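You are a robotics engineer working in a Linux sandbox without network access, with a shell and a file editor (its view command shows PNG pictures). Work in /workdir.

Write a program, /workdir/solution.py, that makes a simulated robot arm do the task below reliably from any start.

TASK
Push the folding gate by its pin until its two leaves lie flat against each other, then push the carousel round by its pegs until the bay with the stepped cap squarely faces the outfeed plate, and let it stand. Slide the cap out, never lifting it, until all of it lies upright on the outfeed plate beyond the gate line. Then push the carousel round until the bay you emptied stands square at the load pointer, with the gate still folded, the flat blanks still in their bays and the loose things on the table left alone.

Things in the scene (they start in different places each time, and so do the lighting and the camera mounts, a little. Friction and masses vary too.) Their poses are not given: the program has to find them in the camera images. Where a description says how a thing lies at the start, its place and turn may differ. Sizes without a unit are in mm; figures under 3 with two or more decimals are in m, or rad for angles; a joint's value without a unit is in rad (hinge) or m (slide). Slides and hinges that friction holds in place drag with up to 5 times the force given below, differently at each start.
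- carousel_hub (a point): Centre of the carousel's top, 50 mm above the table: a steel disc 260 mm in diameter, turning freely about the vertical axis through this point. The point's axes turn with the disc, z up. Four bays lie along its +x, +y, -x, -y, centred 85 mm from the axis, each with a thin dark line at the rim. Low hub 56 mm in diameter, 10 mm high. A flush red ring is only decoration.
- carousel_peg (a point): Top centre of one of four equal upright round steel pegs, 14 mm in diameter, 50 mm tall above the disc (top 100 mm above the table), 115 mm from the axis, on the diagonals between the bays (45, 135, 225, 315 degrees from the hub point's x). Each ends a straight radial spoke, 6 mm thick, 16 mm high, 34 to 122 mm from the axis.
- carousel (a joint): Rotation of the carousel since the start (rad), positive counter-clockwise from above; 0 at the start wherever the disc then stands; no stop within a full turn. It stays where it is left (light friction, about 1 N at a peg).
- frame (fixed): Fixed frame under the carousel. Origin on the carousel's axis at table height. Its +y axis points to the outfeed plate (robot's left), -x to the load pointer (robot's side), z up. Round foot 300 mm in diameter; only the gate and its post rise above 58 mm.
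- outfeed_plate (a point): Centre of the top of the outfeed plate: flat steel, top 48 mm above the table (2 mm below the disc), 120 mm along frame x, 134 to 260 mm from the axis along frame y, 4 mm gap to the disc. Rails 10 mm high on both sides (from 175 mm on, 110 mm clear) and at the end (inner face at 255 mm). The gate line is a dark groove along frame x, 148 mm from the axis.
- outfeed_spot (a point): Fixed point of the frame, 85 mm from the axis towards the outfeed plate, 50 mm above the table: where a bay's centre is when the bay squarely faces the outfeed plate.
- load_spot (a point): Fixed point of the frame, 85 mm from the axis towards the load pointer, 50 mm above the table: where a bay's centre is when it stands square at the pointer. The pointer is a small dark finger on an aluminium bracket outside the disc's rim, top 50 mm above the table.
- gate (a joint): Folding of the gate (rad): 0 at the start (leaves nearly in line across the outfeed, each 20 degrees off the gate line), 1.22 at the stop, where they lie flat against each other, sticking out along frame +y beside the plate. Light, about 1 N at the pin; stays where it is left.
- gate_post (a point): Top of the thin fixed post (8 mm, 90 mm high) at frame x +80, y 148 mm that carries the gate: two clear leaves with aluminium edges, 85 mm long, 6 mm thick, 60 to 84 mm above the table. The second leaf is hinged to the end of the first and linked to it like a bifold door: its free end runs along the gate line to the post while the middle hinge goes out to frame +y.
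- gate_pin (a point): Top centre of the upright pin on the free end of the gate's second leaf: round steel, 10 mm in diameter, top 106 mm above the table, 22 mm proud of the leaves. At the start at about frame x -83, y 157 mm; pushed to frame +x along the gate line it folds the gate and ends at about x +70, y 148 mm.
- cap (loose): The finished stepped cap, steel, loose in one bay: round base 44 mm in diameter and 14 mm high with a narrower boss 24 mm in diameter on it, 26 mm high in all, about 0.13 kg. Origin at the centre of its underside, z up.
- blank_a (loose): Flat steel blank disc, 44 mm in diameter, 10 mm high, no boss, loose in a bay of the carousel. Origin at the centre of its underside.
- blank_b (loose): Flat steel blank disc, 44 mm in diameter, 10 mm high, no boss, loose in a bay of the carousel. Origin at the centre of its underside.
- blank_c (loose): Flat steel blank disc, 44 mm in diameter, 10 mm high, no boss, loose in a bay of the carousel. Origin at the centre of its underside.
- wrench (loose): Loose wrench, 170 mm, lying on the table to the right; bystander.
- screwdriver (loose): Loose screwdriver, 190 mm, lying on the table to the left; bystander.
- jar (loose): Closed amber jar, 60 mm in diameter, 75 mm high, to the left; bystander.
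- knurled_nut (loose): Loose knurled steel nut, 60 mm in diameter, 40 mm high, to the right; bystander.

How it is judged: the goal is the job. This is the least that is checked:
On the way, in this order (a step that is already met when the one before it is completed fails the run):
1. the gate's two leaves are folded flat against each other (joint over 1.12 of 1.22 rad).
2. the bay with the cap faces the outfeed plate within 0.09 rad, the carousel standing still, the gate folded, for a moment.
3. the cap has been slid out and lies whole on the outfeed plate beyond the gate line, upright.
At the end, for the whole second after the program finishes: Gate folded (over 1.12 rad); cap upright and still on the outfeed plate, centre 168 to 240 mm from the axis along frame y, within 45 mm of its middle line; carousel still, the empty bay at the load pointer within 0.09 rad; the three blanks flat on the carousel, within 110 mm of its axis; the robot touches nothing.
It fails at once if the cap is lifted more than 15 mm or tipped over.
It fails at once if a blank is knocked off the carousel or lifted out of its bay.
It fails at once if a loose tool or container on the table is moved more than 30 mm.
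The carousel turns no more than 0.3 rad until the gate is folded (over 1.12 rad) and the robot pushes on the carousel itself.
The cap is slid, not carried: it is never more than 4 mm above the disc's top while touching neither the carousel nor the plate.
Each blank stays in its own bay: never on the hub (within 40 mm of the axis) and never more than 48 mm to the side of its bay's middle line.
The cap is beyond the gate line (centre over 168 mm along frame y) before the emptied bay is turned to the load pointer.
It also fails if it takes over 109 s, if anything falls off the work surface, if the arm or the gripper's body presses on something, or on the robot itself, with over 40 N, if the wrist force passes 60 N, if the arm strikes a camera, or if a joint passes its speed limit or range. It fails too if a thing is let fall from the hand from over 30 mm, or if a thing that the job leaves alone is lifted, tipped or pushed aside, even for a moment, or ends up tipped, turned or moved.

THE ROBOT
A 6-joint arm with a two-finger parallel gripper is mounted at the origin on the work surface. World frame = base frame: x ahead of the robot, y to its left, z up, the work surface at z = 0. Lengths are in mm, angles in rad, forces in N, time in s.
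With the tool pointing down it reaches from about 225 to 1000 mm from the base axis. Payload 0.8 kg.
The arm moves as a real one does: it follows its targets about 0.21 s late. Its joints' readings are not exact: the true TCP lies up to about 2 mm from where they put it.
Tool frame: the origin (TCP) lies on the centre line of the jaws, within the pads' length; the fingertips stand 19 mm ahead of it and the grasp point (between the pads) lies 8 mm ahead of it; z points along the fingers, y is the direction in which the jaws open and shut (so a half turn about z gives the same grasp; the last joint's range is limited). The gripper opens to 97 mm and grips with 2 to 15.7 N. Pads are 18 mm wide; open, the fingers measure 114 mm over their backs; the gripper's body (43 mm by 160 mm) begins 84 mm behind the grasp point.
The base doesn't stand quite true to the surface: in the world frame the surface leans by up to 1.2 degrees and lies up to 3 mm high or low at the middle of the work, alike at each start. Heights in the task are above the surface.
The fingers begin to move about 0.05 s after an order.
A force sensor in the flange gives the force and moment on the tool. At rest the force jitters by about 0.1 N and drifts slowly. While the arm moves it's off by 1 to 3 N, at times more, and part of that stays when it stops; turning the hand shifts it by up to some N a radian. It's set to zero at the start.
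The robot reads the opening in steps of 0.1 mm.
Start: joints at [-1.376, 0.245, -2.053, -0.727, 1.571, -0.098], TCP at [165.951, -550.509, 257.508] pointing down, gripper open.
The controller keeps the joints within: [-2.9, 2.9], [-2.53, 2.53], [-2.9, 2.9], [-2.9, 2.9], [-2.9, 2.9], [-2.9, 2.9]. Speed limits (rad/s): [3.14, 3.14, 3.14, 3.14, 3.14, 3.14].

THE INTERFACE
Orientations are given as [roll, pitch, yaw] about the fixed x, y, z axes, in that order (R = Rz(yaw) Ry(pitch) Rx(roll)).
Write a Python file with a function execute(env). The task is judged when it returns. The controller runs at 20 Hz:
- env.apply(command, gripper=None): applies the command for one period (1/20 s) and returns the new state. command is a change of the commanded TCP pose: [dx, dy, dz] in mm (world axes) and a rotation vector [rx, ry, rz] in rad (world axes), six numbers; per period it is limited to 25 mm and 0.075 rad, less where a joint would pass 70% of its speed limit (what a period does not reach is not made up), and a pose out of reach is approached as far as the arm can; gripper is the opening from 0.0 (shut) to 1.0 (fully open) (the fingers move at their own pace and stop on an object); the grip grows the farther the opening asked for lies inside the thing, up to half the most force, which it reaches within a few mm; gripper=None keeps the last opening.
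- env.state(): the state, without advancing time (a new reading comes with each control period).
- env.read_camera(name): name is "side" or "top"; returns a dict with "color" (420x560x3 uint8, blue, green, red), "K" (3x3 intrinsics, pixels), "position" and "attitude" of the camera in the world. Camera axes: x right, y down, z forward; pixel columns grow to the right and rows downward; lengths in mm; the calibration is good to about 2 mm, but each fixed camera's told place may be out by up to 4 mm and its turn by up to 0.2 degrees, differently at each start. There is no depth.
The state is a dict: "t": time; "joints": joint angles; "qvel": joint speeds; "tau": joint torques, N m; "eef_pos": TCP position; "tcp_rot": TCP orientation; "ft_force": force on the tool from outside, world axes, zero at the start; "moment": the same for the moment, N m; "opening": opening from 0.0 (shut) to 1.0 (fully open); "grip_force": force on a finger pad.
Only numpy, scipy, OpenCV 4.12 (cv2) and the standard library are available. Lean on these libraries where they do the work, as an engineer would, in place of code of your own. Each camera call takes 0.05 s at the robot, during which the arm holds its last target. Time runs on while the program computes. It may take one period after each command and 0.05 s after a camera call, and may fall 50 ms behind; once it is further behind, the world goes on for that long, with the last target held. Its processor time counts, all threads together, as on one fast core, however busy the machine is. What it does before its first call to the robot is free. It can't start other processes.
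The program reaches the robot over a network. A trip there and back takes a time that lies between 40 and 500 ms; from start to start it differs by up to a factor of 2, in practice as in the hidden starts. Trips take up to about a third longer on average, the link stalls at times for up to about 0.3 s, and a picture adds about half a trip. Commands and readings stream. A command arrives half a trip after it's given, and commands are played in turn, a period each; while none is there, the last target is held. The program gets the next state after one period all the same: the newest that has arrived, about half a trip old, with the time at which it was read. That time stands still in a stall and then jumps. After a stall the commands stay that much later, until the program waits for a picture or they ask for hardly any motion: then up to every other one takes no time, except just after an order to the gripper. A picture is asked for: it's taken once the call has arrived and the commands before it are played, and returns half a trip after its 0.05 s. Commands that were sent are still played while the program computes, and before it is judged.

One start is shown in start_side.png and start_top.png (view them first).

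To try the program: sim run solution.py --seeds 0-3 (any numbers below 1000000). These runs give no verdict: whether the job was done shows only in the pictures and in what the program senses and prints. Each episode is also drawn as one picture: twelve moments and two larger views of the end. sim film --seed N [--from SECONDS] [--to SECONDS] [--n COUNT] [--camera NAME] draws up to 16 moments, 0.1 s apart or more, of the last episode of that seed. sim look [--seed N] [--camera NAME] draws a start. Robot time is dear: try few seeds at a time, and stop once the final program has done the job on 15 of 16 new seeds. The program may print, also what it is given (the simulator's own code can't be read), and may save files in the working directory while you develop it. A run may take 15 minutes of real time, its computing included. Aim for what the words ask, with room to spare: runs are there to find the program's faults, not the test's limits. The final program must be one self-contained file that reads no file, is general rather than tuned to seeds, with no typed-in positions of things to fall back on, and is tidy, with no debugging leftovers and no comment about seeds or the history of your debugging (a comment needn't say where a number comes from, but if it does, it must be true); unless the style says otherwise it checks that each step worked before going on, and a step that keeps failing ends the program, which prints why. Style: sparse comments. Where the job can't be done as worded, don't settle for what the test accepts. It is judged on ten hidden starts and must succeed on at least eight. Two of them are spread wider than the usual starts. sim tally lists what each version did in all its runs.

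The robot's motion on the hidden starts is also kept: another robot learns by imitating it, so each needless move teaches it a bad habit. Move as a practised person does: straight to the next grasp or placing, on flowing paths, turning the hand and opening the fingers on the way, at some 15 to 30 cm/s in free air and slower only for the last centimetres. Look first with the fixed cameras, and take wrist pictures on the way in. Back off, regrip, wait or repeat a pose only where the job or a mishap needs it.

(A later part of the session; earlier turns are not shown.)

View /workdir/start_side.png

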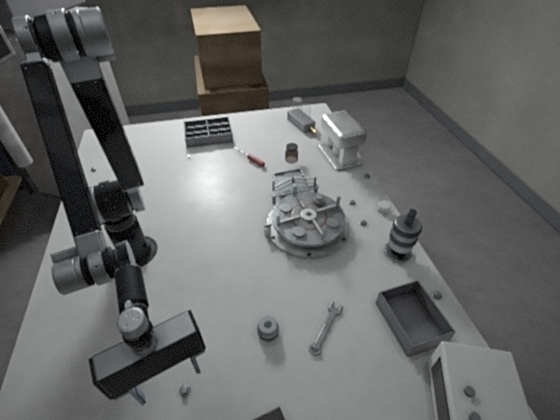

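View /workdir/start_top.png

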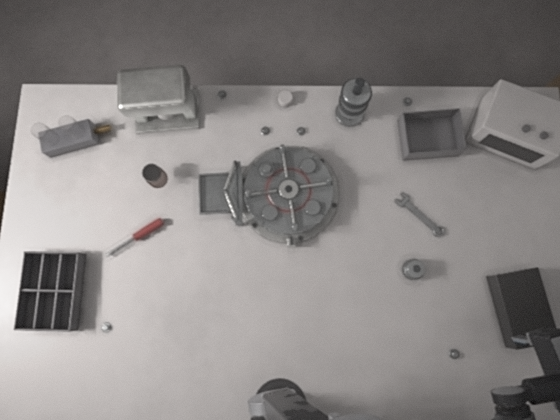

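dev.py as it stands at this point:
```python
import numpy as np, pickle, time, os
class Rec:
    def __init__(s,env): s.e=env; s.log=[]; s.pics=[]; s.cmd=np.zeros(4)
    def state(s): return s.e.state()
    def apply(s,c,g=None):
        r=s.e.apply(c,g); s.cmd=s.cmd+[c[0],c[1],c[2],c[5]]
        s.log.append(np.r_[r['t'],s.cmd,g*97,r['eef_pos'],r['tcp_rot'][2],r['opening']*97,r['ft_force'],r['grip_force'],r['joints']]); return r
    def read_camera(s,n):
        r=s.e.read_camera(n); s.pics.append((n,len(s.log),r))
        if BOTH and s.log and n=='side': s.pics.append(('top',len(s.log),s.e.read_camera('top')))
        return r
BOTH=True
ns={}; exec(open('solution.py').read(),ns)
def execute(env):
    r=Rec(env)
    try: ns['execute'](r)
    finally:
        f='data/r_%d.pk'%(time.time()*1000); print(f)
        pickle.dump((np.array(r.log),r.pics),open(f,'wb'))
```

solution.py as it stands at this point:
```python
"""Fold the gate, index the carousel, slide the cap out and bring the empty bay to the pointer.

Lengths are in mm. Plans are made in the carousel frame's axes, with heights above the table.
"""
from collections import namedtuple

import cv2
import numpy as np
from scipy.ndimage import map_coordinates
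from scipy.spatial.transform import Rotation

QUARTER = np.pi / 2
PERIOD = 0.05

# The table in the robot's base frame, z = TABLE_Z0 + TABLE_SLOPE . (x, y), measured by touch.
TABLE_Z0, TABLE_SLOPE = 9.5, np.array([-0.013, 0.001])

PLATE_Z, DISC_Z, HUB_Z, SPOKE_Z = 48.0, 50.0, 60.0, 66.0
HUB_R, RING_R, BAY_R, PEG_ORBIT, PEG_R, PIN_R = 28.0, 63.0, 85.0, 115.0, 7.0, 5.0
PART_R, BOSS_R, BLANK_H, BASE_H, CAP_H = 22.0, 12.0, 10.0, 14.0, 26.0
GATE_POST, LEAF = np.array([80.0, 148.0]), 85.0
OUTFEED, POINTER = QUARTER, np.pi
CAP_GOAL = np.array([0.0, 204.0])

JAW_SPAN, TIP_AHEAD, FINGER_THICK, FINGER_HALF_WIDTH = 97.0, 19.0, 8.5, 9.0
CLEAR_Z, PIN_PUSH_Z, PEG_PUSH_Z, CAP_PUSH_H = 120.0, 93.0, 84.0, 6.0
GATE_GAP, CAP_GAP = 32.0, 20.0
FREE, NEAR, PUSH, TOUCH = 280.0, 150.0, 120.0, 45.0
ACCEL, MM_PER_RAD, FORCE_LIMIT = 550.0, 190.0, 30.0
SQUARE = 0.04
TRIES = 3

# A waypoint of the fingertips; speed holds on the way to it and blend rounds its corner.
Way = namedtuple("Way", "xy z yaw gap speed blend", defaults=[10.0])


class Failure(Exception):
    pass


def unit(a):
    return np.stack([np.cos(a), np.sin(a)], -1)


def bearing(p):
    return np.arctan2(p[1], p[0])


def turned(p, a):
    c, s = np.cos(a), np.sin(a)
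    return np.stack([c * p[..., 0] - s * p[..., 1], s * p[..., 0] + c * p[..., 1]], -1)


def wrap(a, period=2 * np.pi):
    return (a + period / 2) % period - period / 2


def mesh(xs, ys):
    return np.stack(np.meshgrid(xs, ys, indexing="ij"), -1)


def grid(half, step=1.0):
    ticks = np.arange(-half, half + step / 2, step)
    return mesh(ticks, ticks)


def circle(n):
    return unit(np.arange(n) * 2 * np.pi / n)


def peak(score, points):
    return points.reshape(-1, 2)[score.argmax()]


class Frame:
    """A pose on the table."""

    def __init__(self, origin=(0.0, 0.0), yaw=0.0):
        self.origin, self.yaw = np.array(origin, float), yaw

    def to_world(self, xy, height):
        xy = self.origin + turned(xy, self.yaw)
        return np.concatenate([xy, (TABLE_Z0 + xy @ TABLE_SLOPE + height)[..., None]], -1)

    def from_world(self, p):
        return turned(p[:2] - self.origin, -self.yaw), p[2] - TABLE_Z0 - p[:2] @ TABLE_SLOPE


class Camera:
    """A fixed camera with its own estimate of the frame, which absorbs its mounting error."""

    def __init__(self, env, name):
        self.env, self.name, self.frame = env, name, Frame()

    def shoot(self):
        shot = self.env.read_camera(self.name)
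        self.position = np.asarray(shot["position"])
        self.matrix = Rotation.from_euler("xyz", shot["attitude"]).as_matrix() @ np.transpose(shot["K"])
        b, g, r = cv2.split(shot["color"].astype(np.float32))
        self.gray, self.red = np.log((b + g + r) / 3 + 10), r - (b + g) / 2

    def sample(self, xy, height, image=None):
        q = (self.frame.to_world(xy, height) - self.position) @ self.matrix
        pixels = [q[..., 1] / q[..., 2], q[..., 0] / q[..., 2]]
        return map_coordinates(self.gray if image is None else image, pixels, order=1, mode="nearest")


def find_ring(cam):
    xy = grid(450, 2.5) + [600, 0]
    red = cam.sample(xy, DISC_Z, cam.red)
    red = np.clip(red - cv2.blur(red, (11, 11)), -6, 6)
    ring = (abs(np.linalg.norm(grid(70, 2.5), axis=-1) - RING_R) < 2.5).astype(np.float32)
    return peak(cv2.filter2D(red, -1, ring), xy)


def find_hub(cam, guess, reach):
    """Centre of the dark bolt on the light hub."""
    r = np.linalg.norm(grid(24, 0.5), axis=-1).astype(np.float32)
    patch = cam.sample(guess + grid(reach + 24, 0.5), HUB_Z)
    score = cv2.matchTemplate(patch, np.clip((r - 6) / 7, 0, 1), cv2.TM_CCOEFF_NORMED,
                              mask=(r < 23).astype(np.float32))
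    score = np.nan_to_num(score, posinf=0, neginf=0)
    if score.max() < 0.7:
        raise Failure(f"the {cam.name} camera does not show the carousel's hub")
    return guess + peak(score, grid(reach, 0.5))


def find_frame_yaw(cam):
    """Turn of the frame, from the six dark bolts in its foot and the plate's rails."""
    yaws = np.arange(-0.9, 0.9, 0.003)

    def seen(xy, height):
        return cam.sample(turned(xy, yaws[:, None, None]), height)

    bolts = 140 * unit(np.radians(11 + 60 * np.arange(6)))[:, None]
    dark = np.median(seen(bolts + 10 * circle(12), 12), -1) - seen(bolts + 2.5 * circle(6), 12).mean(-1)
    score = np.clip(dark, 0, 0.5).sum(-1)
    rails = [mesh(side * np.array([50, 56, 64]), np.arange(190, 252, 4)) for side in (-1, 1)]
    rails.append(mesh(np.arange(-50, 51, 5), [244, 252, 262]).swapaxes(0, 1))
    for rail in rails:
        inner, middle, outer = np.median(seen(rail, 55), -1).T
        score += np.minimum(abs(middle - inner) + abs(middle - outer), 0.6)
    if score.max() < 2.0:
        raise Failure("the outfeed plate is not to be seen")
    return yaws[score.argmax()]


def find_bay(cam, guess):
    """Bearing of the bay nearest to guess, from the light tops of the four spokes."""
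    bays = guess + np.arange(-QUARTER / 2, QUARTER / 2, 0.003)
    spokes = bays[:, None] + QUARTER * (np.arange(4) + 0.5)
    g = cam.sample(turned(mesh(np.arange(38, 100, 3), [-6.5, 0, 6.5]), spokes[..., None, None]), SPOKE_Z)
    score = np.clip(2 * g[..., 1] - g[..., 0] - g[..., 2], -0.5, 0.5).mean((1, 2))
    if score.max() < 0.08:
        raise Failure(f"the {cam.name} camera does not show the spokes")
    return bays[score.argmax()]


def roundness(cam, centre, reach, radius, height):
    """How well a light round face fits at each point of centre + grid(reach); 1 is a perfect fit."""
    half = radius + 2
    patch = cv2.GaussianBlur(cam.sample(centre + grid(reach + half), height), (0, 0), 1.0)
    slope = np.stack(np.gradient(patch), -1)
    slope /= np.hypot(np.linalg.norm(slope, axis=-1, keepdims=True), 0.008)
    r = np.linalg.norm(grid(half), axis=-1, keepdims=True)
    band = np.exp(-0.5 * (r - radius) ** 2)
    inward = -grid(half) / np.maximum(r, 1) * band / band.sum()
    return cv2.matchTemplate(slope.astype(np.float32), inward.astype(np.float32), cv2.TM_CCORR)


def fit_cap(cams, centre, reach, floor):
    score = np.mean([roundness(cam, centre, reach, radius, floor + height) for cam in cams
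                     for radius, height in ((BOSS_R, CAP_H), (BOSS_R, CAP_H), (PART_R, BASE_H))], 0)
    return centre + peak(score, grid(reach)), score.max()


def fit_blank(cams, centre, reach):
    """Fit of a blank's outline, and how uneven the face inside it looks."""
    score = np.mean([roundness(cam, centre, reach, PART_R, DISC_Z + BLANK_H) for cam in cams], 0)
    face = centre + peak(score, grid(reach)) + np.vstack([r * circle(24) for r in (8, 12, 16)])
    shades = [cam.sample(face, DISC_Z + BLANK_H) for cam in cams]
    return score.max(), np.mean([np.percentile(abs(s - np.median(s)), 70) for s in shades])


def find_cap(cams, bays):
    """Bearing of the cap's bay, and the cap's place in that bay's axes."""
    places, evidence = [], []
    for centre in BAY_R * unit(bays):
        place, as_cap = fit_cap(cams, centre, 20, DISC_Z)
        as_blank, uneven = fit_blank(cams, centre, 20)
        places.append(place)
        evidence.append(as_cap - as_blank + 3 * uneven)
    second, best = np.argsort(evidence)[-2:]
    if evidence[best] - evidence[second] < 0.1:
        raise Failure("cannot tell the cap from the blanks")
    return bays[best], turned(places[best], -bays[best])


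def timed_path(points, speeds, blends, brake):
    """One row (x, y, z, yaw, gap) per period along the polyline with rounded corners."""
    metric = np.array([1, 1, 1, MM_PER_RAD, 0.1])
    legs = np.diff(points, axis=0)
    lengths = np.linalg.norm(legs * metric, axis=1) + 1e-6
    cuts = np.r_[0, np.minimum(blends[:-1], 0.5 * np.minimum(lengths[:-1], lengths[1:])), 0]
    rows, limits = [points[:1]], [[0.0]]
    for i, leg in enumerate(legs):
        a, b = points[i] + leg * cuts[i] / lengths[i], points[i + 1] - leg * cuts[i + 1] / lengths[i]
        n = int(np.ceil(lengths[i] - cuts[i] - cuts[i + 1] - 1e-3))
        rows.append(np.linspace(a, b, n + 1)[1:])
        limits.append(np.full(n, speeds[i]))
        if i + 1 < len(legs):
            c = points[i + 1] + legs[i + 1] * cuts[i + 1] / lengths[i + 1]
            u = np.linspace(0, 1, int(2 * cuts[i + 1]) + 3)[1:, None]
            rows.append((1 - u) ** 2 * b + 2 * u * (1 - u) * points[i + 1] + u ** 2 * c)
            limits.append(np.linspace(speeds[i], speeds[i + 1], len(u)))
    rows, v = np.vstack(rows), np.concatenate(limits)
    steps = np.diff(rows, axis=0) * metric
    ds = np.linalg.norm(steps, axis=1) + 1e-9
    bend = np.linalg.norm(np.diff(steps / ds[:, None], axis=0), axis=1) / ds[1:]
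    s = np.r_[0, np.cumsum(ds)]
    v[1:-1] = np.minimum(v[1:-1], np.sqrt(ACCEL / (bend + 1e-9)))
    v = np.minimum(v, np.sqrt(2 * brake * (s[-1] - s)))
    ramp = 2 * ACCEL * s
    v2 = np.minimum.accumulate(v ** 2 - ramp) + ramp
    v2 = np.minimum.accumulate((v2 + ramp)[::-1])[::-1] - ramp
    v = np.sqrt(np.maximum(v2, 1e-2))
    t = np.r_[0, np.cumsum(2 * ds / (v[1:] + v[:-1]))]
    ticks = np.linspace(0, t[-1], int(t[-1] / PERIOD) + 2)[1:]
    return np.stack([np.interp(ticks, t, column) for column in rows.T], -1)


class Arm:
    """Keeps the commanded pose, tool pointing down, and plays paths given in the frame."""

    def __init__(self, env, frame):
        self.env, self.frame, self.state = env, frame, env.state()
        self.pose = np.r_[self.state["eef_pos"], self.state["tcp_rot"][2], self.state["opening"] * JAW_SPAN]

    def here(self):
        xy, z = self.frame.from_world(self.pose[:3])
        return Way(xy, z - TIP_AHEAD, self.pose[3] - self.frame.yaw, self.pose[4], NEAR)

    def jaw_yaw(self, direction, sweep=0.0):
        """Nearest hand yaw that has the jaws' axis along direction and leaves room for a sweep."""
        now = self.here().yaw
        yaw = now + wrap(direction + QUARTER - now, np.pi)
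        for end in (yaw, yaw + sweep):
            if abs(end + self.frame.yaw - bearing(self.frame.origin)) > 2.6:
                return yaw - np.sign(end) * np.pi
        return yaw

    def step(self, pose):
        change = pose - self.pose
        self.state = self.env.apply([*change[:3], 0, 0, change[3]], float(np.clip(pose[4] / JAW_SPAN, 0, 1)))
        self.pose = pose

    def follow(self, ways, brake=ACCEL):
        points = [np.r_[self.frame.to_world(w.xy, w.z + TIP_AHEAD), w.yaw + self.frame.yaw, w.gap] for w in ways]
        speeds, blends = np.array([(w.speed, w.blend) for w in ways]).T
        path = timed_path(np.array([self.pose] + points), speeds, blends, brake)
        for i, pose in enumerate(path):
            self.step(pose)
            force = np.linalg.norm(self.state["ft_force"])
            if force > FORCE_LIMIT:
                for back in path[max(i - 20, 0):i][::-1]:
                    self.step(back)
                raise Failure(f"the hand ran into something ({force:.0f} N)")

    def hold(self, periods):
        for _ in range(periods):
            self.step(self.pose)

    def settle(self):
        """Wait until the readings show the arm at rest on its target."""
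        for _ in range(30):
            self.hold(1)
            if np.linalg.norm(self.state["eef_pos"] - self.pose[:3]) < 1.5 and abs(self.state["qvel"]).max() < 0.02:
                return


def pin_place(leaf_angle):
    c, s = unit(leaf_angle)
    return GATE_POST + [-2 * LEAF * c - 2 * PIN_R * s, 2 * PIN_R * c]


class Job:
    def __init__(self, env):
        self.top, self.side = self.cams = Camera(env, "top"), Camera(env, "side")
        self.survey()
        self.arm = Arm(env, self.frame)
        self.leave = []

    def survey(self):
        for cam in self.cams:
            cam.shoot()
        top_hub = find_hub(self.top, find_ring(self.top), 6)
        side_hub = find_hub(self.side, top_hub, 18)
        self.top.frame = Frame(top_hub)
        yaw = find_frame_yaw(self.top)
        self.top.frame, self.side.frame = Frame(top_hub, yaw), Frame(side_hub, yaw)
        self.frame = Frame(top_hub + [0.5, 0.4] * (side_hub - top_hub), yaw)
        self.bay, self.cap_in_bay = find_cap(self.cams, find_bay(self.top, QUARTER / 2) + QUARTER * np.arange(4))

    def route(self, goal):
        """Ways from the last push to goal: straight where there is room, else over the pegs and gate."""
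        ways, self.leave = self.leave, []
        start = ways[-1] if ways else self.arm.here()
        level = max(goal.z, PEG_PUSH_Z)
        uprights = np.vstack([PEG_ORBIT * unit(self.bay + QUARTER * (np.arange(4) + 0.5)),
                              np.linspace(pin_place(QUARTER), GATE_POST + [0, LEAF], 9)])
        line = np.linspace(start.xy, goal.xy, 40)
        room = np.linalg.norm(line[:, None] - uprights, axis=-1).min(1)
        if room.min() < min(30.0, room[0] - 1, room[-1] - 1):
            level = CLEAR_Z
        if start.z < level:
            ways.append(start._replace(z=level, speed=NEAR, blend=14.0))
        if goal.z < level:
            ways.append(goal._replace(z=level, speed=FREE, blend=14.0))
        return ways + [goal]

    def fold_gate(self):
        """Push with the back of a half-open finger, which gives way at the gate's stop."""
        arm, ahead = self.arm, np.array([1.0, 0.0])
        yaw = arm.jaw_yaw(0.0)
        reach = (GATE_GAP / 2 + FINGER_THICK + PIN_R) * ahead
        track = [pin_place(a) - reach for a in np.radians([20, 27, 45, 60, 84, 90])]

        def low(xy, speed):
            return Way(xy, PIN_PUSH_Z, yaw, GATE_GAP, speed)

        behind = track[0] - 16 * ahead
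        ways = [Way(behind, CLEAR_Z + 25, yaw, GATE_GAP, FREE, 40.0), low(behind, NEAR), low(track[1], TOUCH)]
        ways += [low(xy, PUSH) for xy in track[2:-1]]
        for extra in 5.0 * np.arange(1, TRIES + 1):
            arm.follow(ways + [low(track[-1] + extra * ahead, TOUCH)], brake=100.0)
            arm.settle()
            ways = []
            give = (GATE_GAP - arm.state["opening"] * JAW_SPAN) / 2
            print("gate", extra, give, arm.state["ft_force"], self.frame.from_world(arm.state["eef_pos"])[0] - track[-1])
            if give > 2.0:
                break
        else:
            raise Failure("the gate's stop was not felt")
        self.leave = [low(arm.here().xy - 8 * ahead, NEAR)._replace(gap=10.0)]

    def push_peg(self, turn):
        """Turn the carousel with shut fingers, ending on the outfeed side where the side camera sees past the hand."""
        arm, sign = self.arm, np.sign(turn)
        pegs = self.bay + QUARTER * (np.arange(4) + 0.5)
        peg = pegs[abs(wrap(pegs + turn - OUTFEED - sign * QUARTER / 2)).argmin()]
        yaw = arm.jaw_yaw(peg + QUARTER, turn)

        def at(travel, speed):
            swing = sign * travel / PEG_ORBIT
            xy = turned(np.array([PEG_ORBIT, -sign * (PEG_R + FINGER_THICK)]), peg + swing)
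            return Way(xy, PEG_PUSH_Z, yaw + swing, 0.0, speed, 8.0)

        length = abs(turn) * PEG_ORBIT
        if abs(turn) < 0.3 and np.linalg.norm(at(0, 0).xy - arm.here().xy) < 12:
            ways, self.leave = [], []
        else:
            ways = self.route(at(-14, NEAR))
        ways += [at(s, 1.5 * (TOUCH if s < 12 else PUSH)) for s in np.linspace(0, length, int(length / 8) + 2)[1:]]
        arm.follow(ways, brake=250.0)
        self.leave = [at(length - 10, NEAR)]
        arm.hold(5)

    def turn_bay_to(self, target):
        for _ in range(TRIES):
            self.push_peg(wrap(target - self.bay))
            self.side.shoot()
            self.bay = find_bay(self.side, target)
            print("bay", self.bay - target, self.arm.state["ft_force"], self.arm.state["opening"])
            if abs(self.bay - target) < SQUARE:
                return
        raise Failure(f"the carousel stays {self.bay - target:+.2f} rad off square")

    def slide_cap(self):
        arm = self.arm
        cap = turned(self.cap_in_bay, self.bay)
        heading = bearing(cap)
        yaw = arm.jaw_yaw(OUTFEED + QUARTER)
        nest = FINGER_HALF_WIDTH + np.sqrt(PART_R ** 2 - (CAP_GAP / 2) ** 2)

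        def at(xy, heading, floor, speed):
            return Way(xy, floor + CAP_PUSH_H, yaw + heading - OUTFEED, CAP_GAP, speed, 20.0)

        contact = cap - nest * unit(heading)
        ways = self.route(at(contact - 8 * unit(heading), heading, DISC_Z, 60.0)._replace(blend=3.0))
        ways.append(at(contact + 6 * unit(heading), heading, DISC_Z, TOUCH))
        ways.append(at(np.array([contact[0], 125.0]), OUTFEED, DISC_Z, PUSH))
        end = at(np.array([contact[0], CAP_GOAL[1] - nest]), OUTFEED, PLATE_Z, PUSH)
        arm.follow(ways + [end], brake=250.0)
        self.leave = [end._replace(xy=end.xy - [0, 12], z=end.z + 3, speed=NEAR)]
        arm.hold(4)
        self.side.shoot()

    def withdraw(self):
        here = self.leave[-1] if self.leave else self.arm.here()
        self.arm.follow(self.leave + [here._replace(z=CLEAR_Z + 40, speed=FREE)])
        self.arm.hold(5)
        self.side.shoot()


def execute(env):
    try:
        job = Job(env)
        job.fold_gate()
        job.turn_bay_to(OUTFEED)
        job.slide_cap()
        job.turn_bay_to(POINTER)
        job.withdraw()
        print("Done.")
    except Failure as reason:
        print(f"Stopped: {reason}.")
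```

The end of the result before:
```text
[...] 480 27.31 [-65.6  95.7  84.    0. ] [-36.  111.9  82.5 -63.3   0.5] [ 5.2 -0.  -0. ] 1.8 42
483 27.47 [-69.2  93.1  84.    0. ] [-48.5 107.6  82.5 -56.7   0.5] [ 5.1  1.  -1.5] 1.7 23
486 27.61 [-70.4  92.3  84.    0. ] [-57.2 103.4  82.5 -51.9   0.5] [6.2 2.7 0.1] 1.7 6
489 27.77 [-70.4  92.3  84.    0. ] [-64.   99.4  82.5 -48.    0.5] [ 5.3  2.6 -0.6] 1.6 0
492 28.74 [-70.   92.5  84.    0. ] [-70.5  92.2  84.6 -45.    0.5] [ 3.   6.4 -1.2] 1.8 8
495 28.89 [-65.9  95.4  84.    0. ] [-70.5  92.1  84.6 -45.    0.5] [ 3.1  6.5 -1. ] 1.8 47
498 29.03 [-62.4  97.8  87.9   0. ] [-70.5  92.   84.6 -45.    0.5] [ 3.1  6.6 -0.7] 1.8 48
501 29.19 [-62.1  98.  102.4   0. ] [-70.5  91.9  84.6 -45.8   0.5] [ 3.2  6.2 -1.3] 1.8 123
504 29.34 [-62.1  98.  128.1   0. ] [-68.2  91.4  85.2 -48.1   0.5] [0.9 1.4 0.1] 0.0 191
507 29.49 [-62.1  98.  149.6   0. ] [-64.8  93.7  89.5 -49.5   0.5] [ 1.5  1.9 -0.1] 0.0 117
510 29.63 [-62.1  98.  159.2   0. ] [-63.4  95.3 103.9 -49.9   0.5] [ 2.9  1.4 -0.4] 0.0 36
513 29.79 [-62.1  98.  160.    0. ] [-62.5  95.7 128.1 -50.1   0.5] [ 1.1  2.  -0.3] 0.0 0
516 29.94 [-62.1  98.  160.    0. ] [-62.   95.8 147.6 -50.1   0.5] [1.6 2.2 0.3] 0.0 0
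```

```bash
cd /workdir; cat > /tmp/ed.py <<'E'
s=open('/workdir/solution.py').read()
def rep(a,b):
    global s
    assert s.count(a)==1,a
    s=s.replace(a,b)
rep('''ACCEL, MM_PER_RAD, FORCE_LIMIT = 550.0, 190.0, 30.0
SQUARE = 0.04
''','''ACCEL, BRAKE, YAW_RATE = 600.0, 220.0, 1.35
LAG_PERIODS = 4
FORCE_LIMIT, STOP_FORCE, PAD_CONTACT = 30.0, 11.0, 0.05
SQUARE = 0.04
''')
rep('def timed_path(points, speeds, blends, brake):','def timed_path(points, speeds, blends):')
rep('[1, 1, 1, MM_PER_RAD, 0.1]','[1, 1, 1, 30, 0.1]')
rep('''    v = np.minimum(v, np.sqrt(2 * brake * (s[-1] - s)))
''','''    v[1:] = np.minimum(v[1:], YAW_RATE * ds / (abs(np.diff(rows[:, 3])) + 1e-9))
    v = np.minimum(v, np.sqrt(2 * BRAKE * (s[-1] - s)))
''')
i=s.index('    def follow(');s=s[:i]+'''    def follow(self, ways):
        points = [np.r_[self.frame.to_world(w.xy, w.z + TIP_AHEAD), w.yaw + self.frame.yaw, w.gap] for w in ways]
        speeds, blends = np.array([(w.speed, w.blend) for w in ways]).T
        path = timed_path(np.array([self.pose] + points), speeds, blends)
        # The fingers answer sooner than the arm, so their orders are sent later.
        path[:, 4] = np.r_[np.full(LAG_PERIODS, self.pose[4]), path[:, 4]][:len(path)]
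        for i, pose in enumerate(path):
            self.step(pose)
            force = np.linalg.norm(self.state["ft_force"])
            if force > FORCE_LIMIT:
                for back in path[max(i - 20, 0):i][::-1]:
                    self.step(back)
                raise Failure(f"the hand ran into something ({force:.0f} N)")

    def hold(self, periods, until=lambda: False):
        for _ in range(periods):
            if until():
                return True
            self.step(self.pose)
        return until()

    def force(self):
        return turned(self.state["ft_force"], -self.frame.yaw)


def pin_place(leaf_angle):
    c, s = unit(leaf_angle)
    return GATE_POST + [-2 * LEAF * c - 2 * PIN_R * s, 2 * PIN_R * c]


def landing(cap, bay):
    """Point behind the cap, and jaw gap, that leave the fingers most room to hub, spokes and cap."""
    distance, heading = np.linalg.norm(cap), bearing(cap)
    options = mesh(distance - np.arange(32, 42, 0.5), np.arange(CAP_GAP, -1, -2)).reshape(-1, 2)
    finger = mesh([-FINGER_HALF_WIDTH, FINGER_HALF_WIDTH], np.linspace(0, FINGER_THICK, 3)).reshape(-1, 2)
    finger = options[:, None] * [1, 0.5] + finger
    outline = turned(np.concatenate([finger, finger * [1, -1]], 1), heading)
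    along, across = np.moveaxis(turned(outline, -bay), -1, 0)
    room = np.min([np.linalg.norm(outline, axis=-1) - HUB_R,
                   np.linalg.norm(outline - cap, axis=-1) - PART_R,
                   (along - abs(across)) / np.sqrt(2) - SPOKE_THICK / 2], (0, 2))
    radius, gap = options[np.minimum(room, 10.0).argmax()]
    return radius * unit(heading), gap


class Job:
    def __init__(self, env):
        self.top, self.side = self.cams = Camera(env, "top"), Camera(env, "side")
        self.survey()
        self.arm = Arm(env, self.frame)
        self.leave = []  # ways out of the last contact; they open the next move

    def survey(self):
        for cam in self.cams:
            cam.shoot()
        top_hub = find_hub(self.top, find_ring(self.top), 6)
        side_hub = find_hub(self.side, top_hub, 18)
        self.top.frame = Frame(top_hub)
        yaw = find_frame_yaw(self.top)
        self.top.frame, self.side.frame = Frame(top_hub, yaw), Frame(side_hub, yaw)
        self.frame = Frame(top_hub + [0.5, 0.4] * (side_hub - top_hub), yaw)
        self.bay, self.cap_in_bay = find_cap(self.cams, find_bay(self.top, QUARTER / 2) + QUARTER * np.arange(4))

    def pegs(self):
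        return self.bay + QUARTER * (np.arange(4) + 0.5)

    def route(self, goal):
        """Ways from the last push to goal: straight where there is room, else over the pegs and gate."""
        ways, self.leave = self.leave, []
        start = ways[-1] if ways else self.arm.here()
        if np.linalg.norm(goal.xy - start.xy) < 12 and abs(goal.z - start.z) < 1:
            return []
        level = max(goal.z, PEG_PUSH_Z, min(start.z, PIN_PUSH_Z))
        uprights = np.vstack([PEG_ORBIT * unit(self.pegs()), np.linspace(pin_place(QUARTER), GATE_POST + [0, LEAF], 9)])
        room = np.linalg.norm(np.linspace(start.xy, goal.xy, 40)[:, None] - uprights, axis=-1).min(1)
        if room.min() < min(30.0, room[0] - 2, room[-1] - 2):
            level = CLEAR_Z
        if start.z < level:
            ways.append(start._replace(z=level, speed=NEAR, blend=16.0))
        if goal.z < level - 12:
            ways.append(goal._replace(z=level, speed=FREE, blend=min(16.0, 2 * goal.blend)))
        return ways + [goal]

    def fold_gate(self):
        """Push with the back of a half-open finger, which gives way at the gate's stop."""
        arm, ahead = self.arm, np.array([1.0, 0.0])
        yaw = arm.jaw_yaw(0.0)
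        reach = (GATE_GAP / 2 + FINGER_THICK + PIN_R) * ahead
        track = [pin_place(a) - reach for a in np.radians([20, 26, 45, 65, 90])]

        def low(xy, speed, gap=GATE_GAP):
            return Way(xy, PIN_PUSH_Z, yaw, gap, speed)

        behind = track[0] - 18 * ahead
        ways = [Way(behind, CLEAR_Z + 25, yaw, GATE_GAP, FREE, 40.0), low(behind, NEAR), low(track[1], TOUCH)]
        ways += [low(xy, PUSH) for xy in track[2:]]
        for overrun in (8.0, 14.0):
            arm.follow(ways + [low(track[-1] + overrun * ahead, TOUCH)])
            ways = []
            self.leave = [low(arm.here().xy - 12 * ahead, NEAR, 10.0)]
            if arm.hold(25, until=lambda: -arm.force()[0] > STOP_FORCE):
                break
        else:
            raise Failure("the gate's stop was not felt")
        arm.hold(12, until=lambda: arm.face()[0] + PIN_R > pin_place(QUARTER)[0] - 8)
        miss = arm.face()[0] + PIN_R - pin_place(QUARTER)[0]
        print("gate", miss)
        if miss < -10:
            raise Failure(f"the gate jams {-miss:.0f} mm short of its stop")

    def peg_push(self, turn):
        """The peg to push and the ways of the shut fingers along its arc.

        The arc ends on the outfeed side, where the hand does not hide the disc from the side camera.
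        """
        sign, length = np.sign(turn), abs(turn) * PEG_ORBIT
        peg = self.pegs()[abs(wrap(self.pegs() + turn - OUTFEED - sign * QUARTER / 2)).argmin()]
        yaw = self.arm.jaw_yaw(peg + QUARTER, turn)

        def at(travel, speed):
            swing = sign * travel / PEG_ORBIT
            xy = turned(np.array([PEG_ORBIT, -sign * (PEG_R + FINGER_THICK)]), peg + swing)
            return Way(xy, PEG_PUSH_Z, yaw + swing, 0.0, speed, 8.0)

        arc = [at(s, TOUCH if s < 12 else PUSH) for s in np.linspace(0, length, int(length / 8) + 2)[1:]]
        return peg, at(-15, NEAR), arc, at(length - 16, NEAR)

    def turn_bay_to(self, target):
        arm = self.arm
        for _ in range(TRIES):
            turn = wrap(target - self.bay)
            peg, behind, arc, back = self.peg_push(turn)
            arm.last_touch = None
            arm.follow(self.route(behind) + arc)
            self.leave = [back]
            arm.hold(2 * LAG_PERIODS)
            self.side.shoot()
            # The spokes look alike every quarter turn; where the finger last felt the peg tells which is which.
            short = turn if arm.last_touch is None else wrap(bearing(arc[-1].xy) - bearing(arm.last_touch))
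            self.bay = find_bay(self.side, target - short)
            error = self.bay - target
            print("bay", turn, short, error)
            if abs(error) < 0.12:
                # What is left shows how far the frame lies from where the cameras put it.
                self.frame.origin -= 0.6 * error * PEG_ORBIT * unit(self.frame.yaw + peg + turn + QUARTER)
            if abs(error) < SQUARE:
                return
        raise Failure(f"the carousel stays {error:+.2f} rad off square")

    def push_cap(self, cap):
        """Nest the cap's base between the two fingers and push it straight out."""
        heading = bearing(cap)
        yaw = self.arm.jaw_yaw(OUTFEED + QUARTER)
        nest = FINGER_HALF_WIDTH + np.sqrt(PART_R ** 2 - (CAP_GAP / 2) ** 2)
        spot, gap = landing(cap, self.bay)
        moving = cap - (nest - 6) * unit(heading)
        down = Way(spot, DISC_Z + CAP_PUSH_H, yaw + heading - OUTFEED, gap, 60.0, 3.0)
        nested = down._replace(xy=moving, gap=CAP_GAP, speed=TOUCH, blend=10.0)
        end = Way(np.array([moving[0], CAP_GOAL_Y - nest]), PLATE_Z + CAP_PUSH_H, yaw, CAP_GAP, PUSH)
        self.arm.follow(self.route(down) + [nested, end])
        self.leave = [end._replace(xy=end.xy - [0, 14], z=end.z + 4, speed=NEAR)]

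    def slide_cap(self):
        cap = turned(self.cap_in_bay, self.bay)
        for _ in range(TRIES):
            self.push_cap(cap)
            # Look from behind the next peg, where the hand no longer hides the plate.
            self.arm.follow(self.route(self.peg_push(wrap(POINTER - self.bay))[1]))
            self.top.shoot()
            cap, score = fit_cap([self.top], np.array([0.0, CAP_GOAL_Y - 10]), 42, PLATE_Z)
            print("cap", cap, score, self.arm.last_touch)
            if score > CAP_SEEN and cap[1] > GATE_POST[1] + PART_R + 8:
                return
            if score <= CAP_SEEN:
                cap, score = fit_cap([self.top], np.array([0.0, 112.0]), 40, DISC_Z)
            if score <= CAP_SEEN:
                raise Failure("the cap is lost from sight")
        raise Failure("the cap does not get past the gate line")

    def withdraw(self):
        start = self.leave[-1] if self.leave else self.arm.here()
        self.arm.follow(self.leave + [start._replace(z=CLEAR_Z + 30, speed=FREE)])
        self.arm.hold(LAG_PERIODS)


def execute(env):
    job = None
    try:
        job = Job(env)
        job.fold_gate()
        job.turn_bay_to(OUTFEED)
        job.slide_cap()
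        job.turn_bay_to(POINTER)
        print("Done.")
    except Failure as reason:
        print(f"Stopped: {reason}.")
    if job and job.leave:
        job.withdraw()
'''
rep('''    def force(self):
        return turned(self.state["ft_force"], -self.frame.yaw)
''','''    def force(self):
        return turned(self.state["ft_force"], -self.frame.yaw)

    def face(self):
        """Measured place of the finger's back that leads along frame x."""
        tcp, _ = self.frame.from_world(self.state["eef_pos"])
        return tcp + [self.state["opening"] * JAW_SPAN / 2 + FINGER_THICK, 0]
''')
rep('''        self.pose = pose
''','''        self.pose = pose
        if self.state["grip_force"] > PAD_CONTACT:
            self.last_touch, _ = self.frame.from_world(self.state["eef_pos"])
''')
rep('''* JAW_SPAN]

''','''* JAW_SPAN]
        self.last_touch = None

''')
rep('CAP_GOAL = np.array([0.0, 204.0])','CAP_GOAL_Y, SPOKE_THICK = 204.0, 6.0')
rep('SQUARE = 0.04\n','SQUARE, CAP_SEEN = 0.04, 0.45\n')
open('/workdir/solution.py','w').write(s)
E
python3 /tmp/ed.py; cd /tmp; python3 -c "
from rv import *
for f in sorted(glob.glob('/workdir/data/r_*.pk')):
    L,P,j=load(f);g=L[:,14];print(np.round(np.sort(g[g>0])[:12],3),(g==0).sum(),g[:60].max())
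    setshot(j.top,P[-1][2]);print(S.fit_cap([j.top],np.array([0,194.]),42,48))
    setshot(j.top,P[0][2]);print(S.fit_cap([j.top],np.array([0,194.]),42,48))
    setshot(j.top,P[3][2]);print(S.fit_cap([j.top],np.array([0,194.]),42,48))
for c in [(0,72),(0,77),(14,80),(-10,78),(0,85),(14,90),(0,98)]: print(c,S.landing(np.array(c,float),np.pi/2))
"; cd /workdir; sed -i 's/^BOTH=True/BOTH=False/' dev.py; sed -i 's/    try: ns\[.execute.\](r)/    try: ns["execute"](r); r.pics.append(("top",len(r.log),env.read_camera("top")));r.pics.append(("side",len(r.log),env.read_camera("side")))/' dev.py
```

```text
[0.01 0.04 0.15 0.15 0.15 0.15 0.16 0.16 0.17 0.17 0.17 0.18] 195 0.0
(array([  2., 202.]), np.float32(0.725444))
(array([-11., 227.]), np.float32(0.41712794))
(array([ 34., 228.]), np.float32(0.44061828))
[0.   0.05 0.06 0.15 0.15 0.16 0.16 0.16 0.17 0.17 0.18 0.18] 259 0.0
(array([ -2., 207.]), np.float32(0.754208))
(array([-25., 223.]), np.float32(0.44908175))
(array([-36., 158.]), np.float32(0.4383745))
[0.01 0.14 0.14 0.15 0.15 0.15 0.15 0.15 0.16 0.16 0.17 0.17] 232 0.0
(array([ -6., 207.]), np.float32(0.6755755))
(array([ 27., 206.]), np.float32(0.51618946))
(array([ 26., 234.]), np.float32(0.54152536))
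(0, 72) (array([ 0., 39.]), np.float64(20.0))
(0, 77) (array([ 0. , 41.5]), np.float64(20.0))
(14, 80) (array([ 7.54, 43.06]), np.float64(8.0))
(-10, 78) (array([-5.36, 41.8 ]), np.float64(12.0))
(0, 85) (array([ 0. , 45.5]), np.float64(20.0))
(14, 90) (array([ 7.7 , 49.49]), np.float64(10.0))
(0, 98) (array([ 0. , 58.5]), np.float64(20.0))
```

```bash
cd /workdir; mkdir -p data/old; mv data/r_*.pk data/old; sed -i 's/^BOTH=False/BOTH=True/' dev.py; sim run dev.py --seeds 4-9 | grep -v drawn
```

```text
seed 4: ran (25.43 s, 0.07 s of it while the program computed)
  peaks (forces smoothed over 0.04 s; joint_speed as a share of its limit): {'wrist_N': 20.19, 'joint_speed': 0.44}
  printed:
    gate 2.937546380614876
    bay -0.8670000000000009 -0.03869382903648688 0.033295665639039296
    cap [ -8. 197.] 0.5370274 [ -5.9451431  172.85095462]
    bay 1.5375006611558568 0.018527201823637984 0.024074634778914472
    Done.
    data/r_1799218333273.pk
seed 5: ran (40.57 s, 0.07 s of it while the program computed)
  peaks (forces smoothed over 0.04 s; joint_speed as a share of its limit): {'wrist_N': 20.54, 'joint_speed': 0.52}
  printed:
    gate 2.126515427437326
    bay -2.473796326794897 -0.07161602270339706 0.04521785930594957
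    bay -0.04521785930594957 -0.006529682528363168 0.004131519130915695
    cap [-41. 170.] 0.52886254 [  1.43437185 172.81607124]
    cap [-40. 171.] 0.5322382 [-39.21164282 167.72323029]
    cap [ 25. 226.] 0.54237133 [-38.34479791 167.79687944]
    bay 1.5666648076639813 0.04395915511953463 -0.007357318516982403
    Done.
    data/r_1799218341295.pk
seed 6: ran (22.62 s, 0.07 s of it while the program computed)
  peaks (forces smoothed over 0.04 s; joint_speed as a share of its limit): {'wrist_N': 19.75, 'joint_speed': 0.36}
  printed:
    gate -0.06956417086702515
    bay 0.7457963267948959 0.02731537764904468 -0.01171354104649236
    cap [  4. 201.] 0.7804163 [  6.16738365 172.93361062]
    bay 1.582509867841389 0.06756026808282645 -0.01295843148027398
    Done.
    data/r_1799218331800.pk
seed 7: ran (23.57 s, 0.07 s of it while the program computed)
  peaks (forces smoothed over 0.04 s; joint_speed as a share of its limit): {'wrist_N': 20.63, 'joint_speed': 0.35}
  printed:
    gate 2.7762638409227662
    bay 0.8897963267948956 0.04132661154302708 -0.0017247749404747381
    cap [  3. 201.] 0.6087145 [  6.48460129 172.87540369]
    bay 1.5725211017353713 0.04113695378712601 0.016464882815426574
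    Done.
    data/r_1799218332597.pk
seed 8: ran (22.36 s, 0.06 s of it while the program computed)
  peaks (forces smoothed over 0.04 s; joint_speed as a share of its limit): {'wrist_N': 20.77, 'joint_speed': 0.33}
  printed:
    gate 0.2910132662822633
    bay 0.757796326794896 0.029896790490889114 0.0007050461116633322
    cap [-12. 198.] 0.5743315 [-11.29609211 172.10316621]
    bay 1.5700912806832328 0.03306232655595487 0.006539510046597474
    Done.
    data/r_1799218345942.pk
seed 9: ran (22.06 s, 0.06 s of it while the program computed)
  peaks (forces smoothed over 0.04 s; joint_speed as a share of its limit): {'wrist_N': 20.15, 'joint_speed': 0.47}
  printed:
    gate -3.1543653776869007
    bay -0.6600000000000006 -0.035061285869565584 0.026663122472117884
    cap [ 29. 229.] 0.5603122 [ -5.80438947 173.1037497 ]
    bay 1.5441332043227787 0.0206441062084064 -0.0290422696058541
    Done.
    data/r_1799218345876.pk
6 run
```

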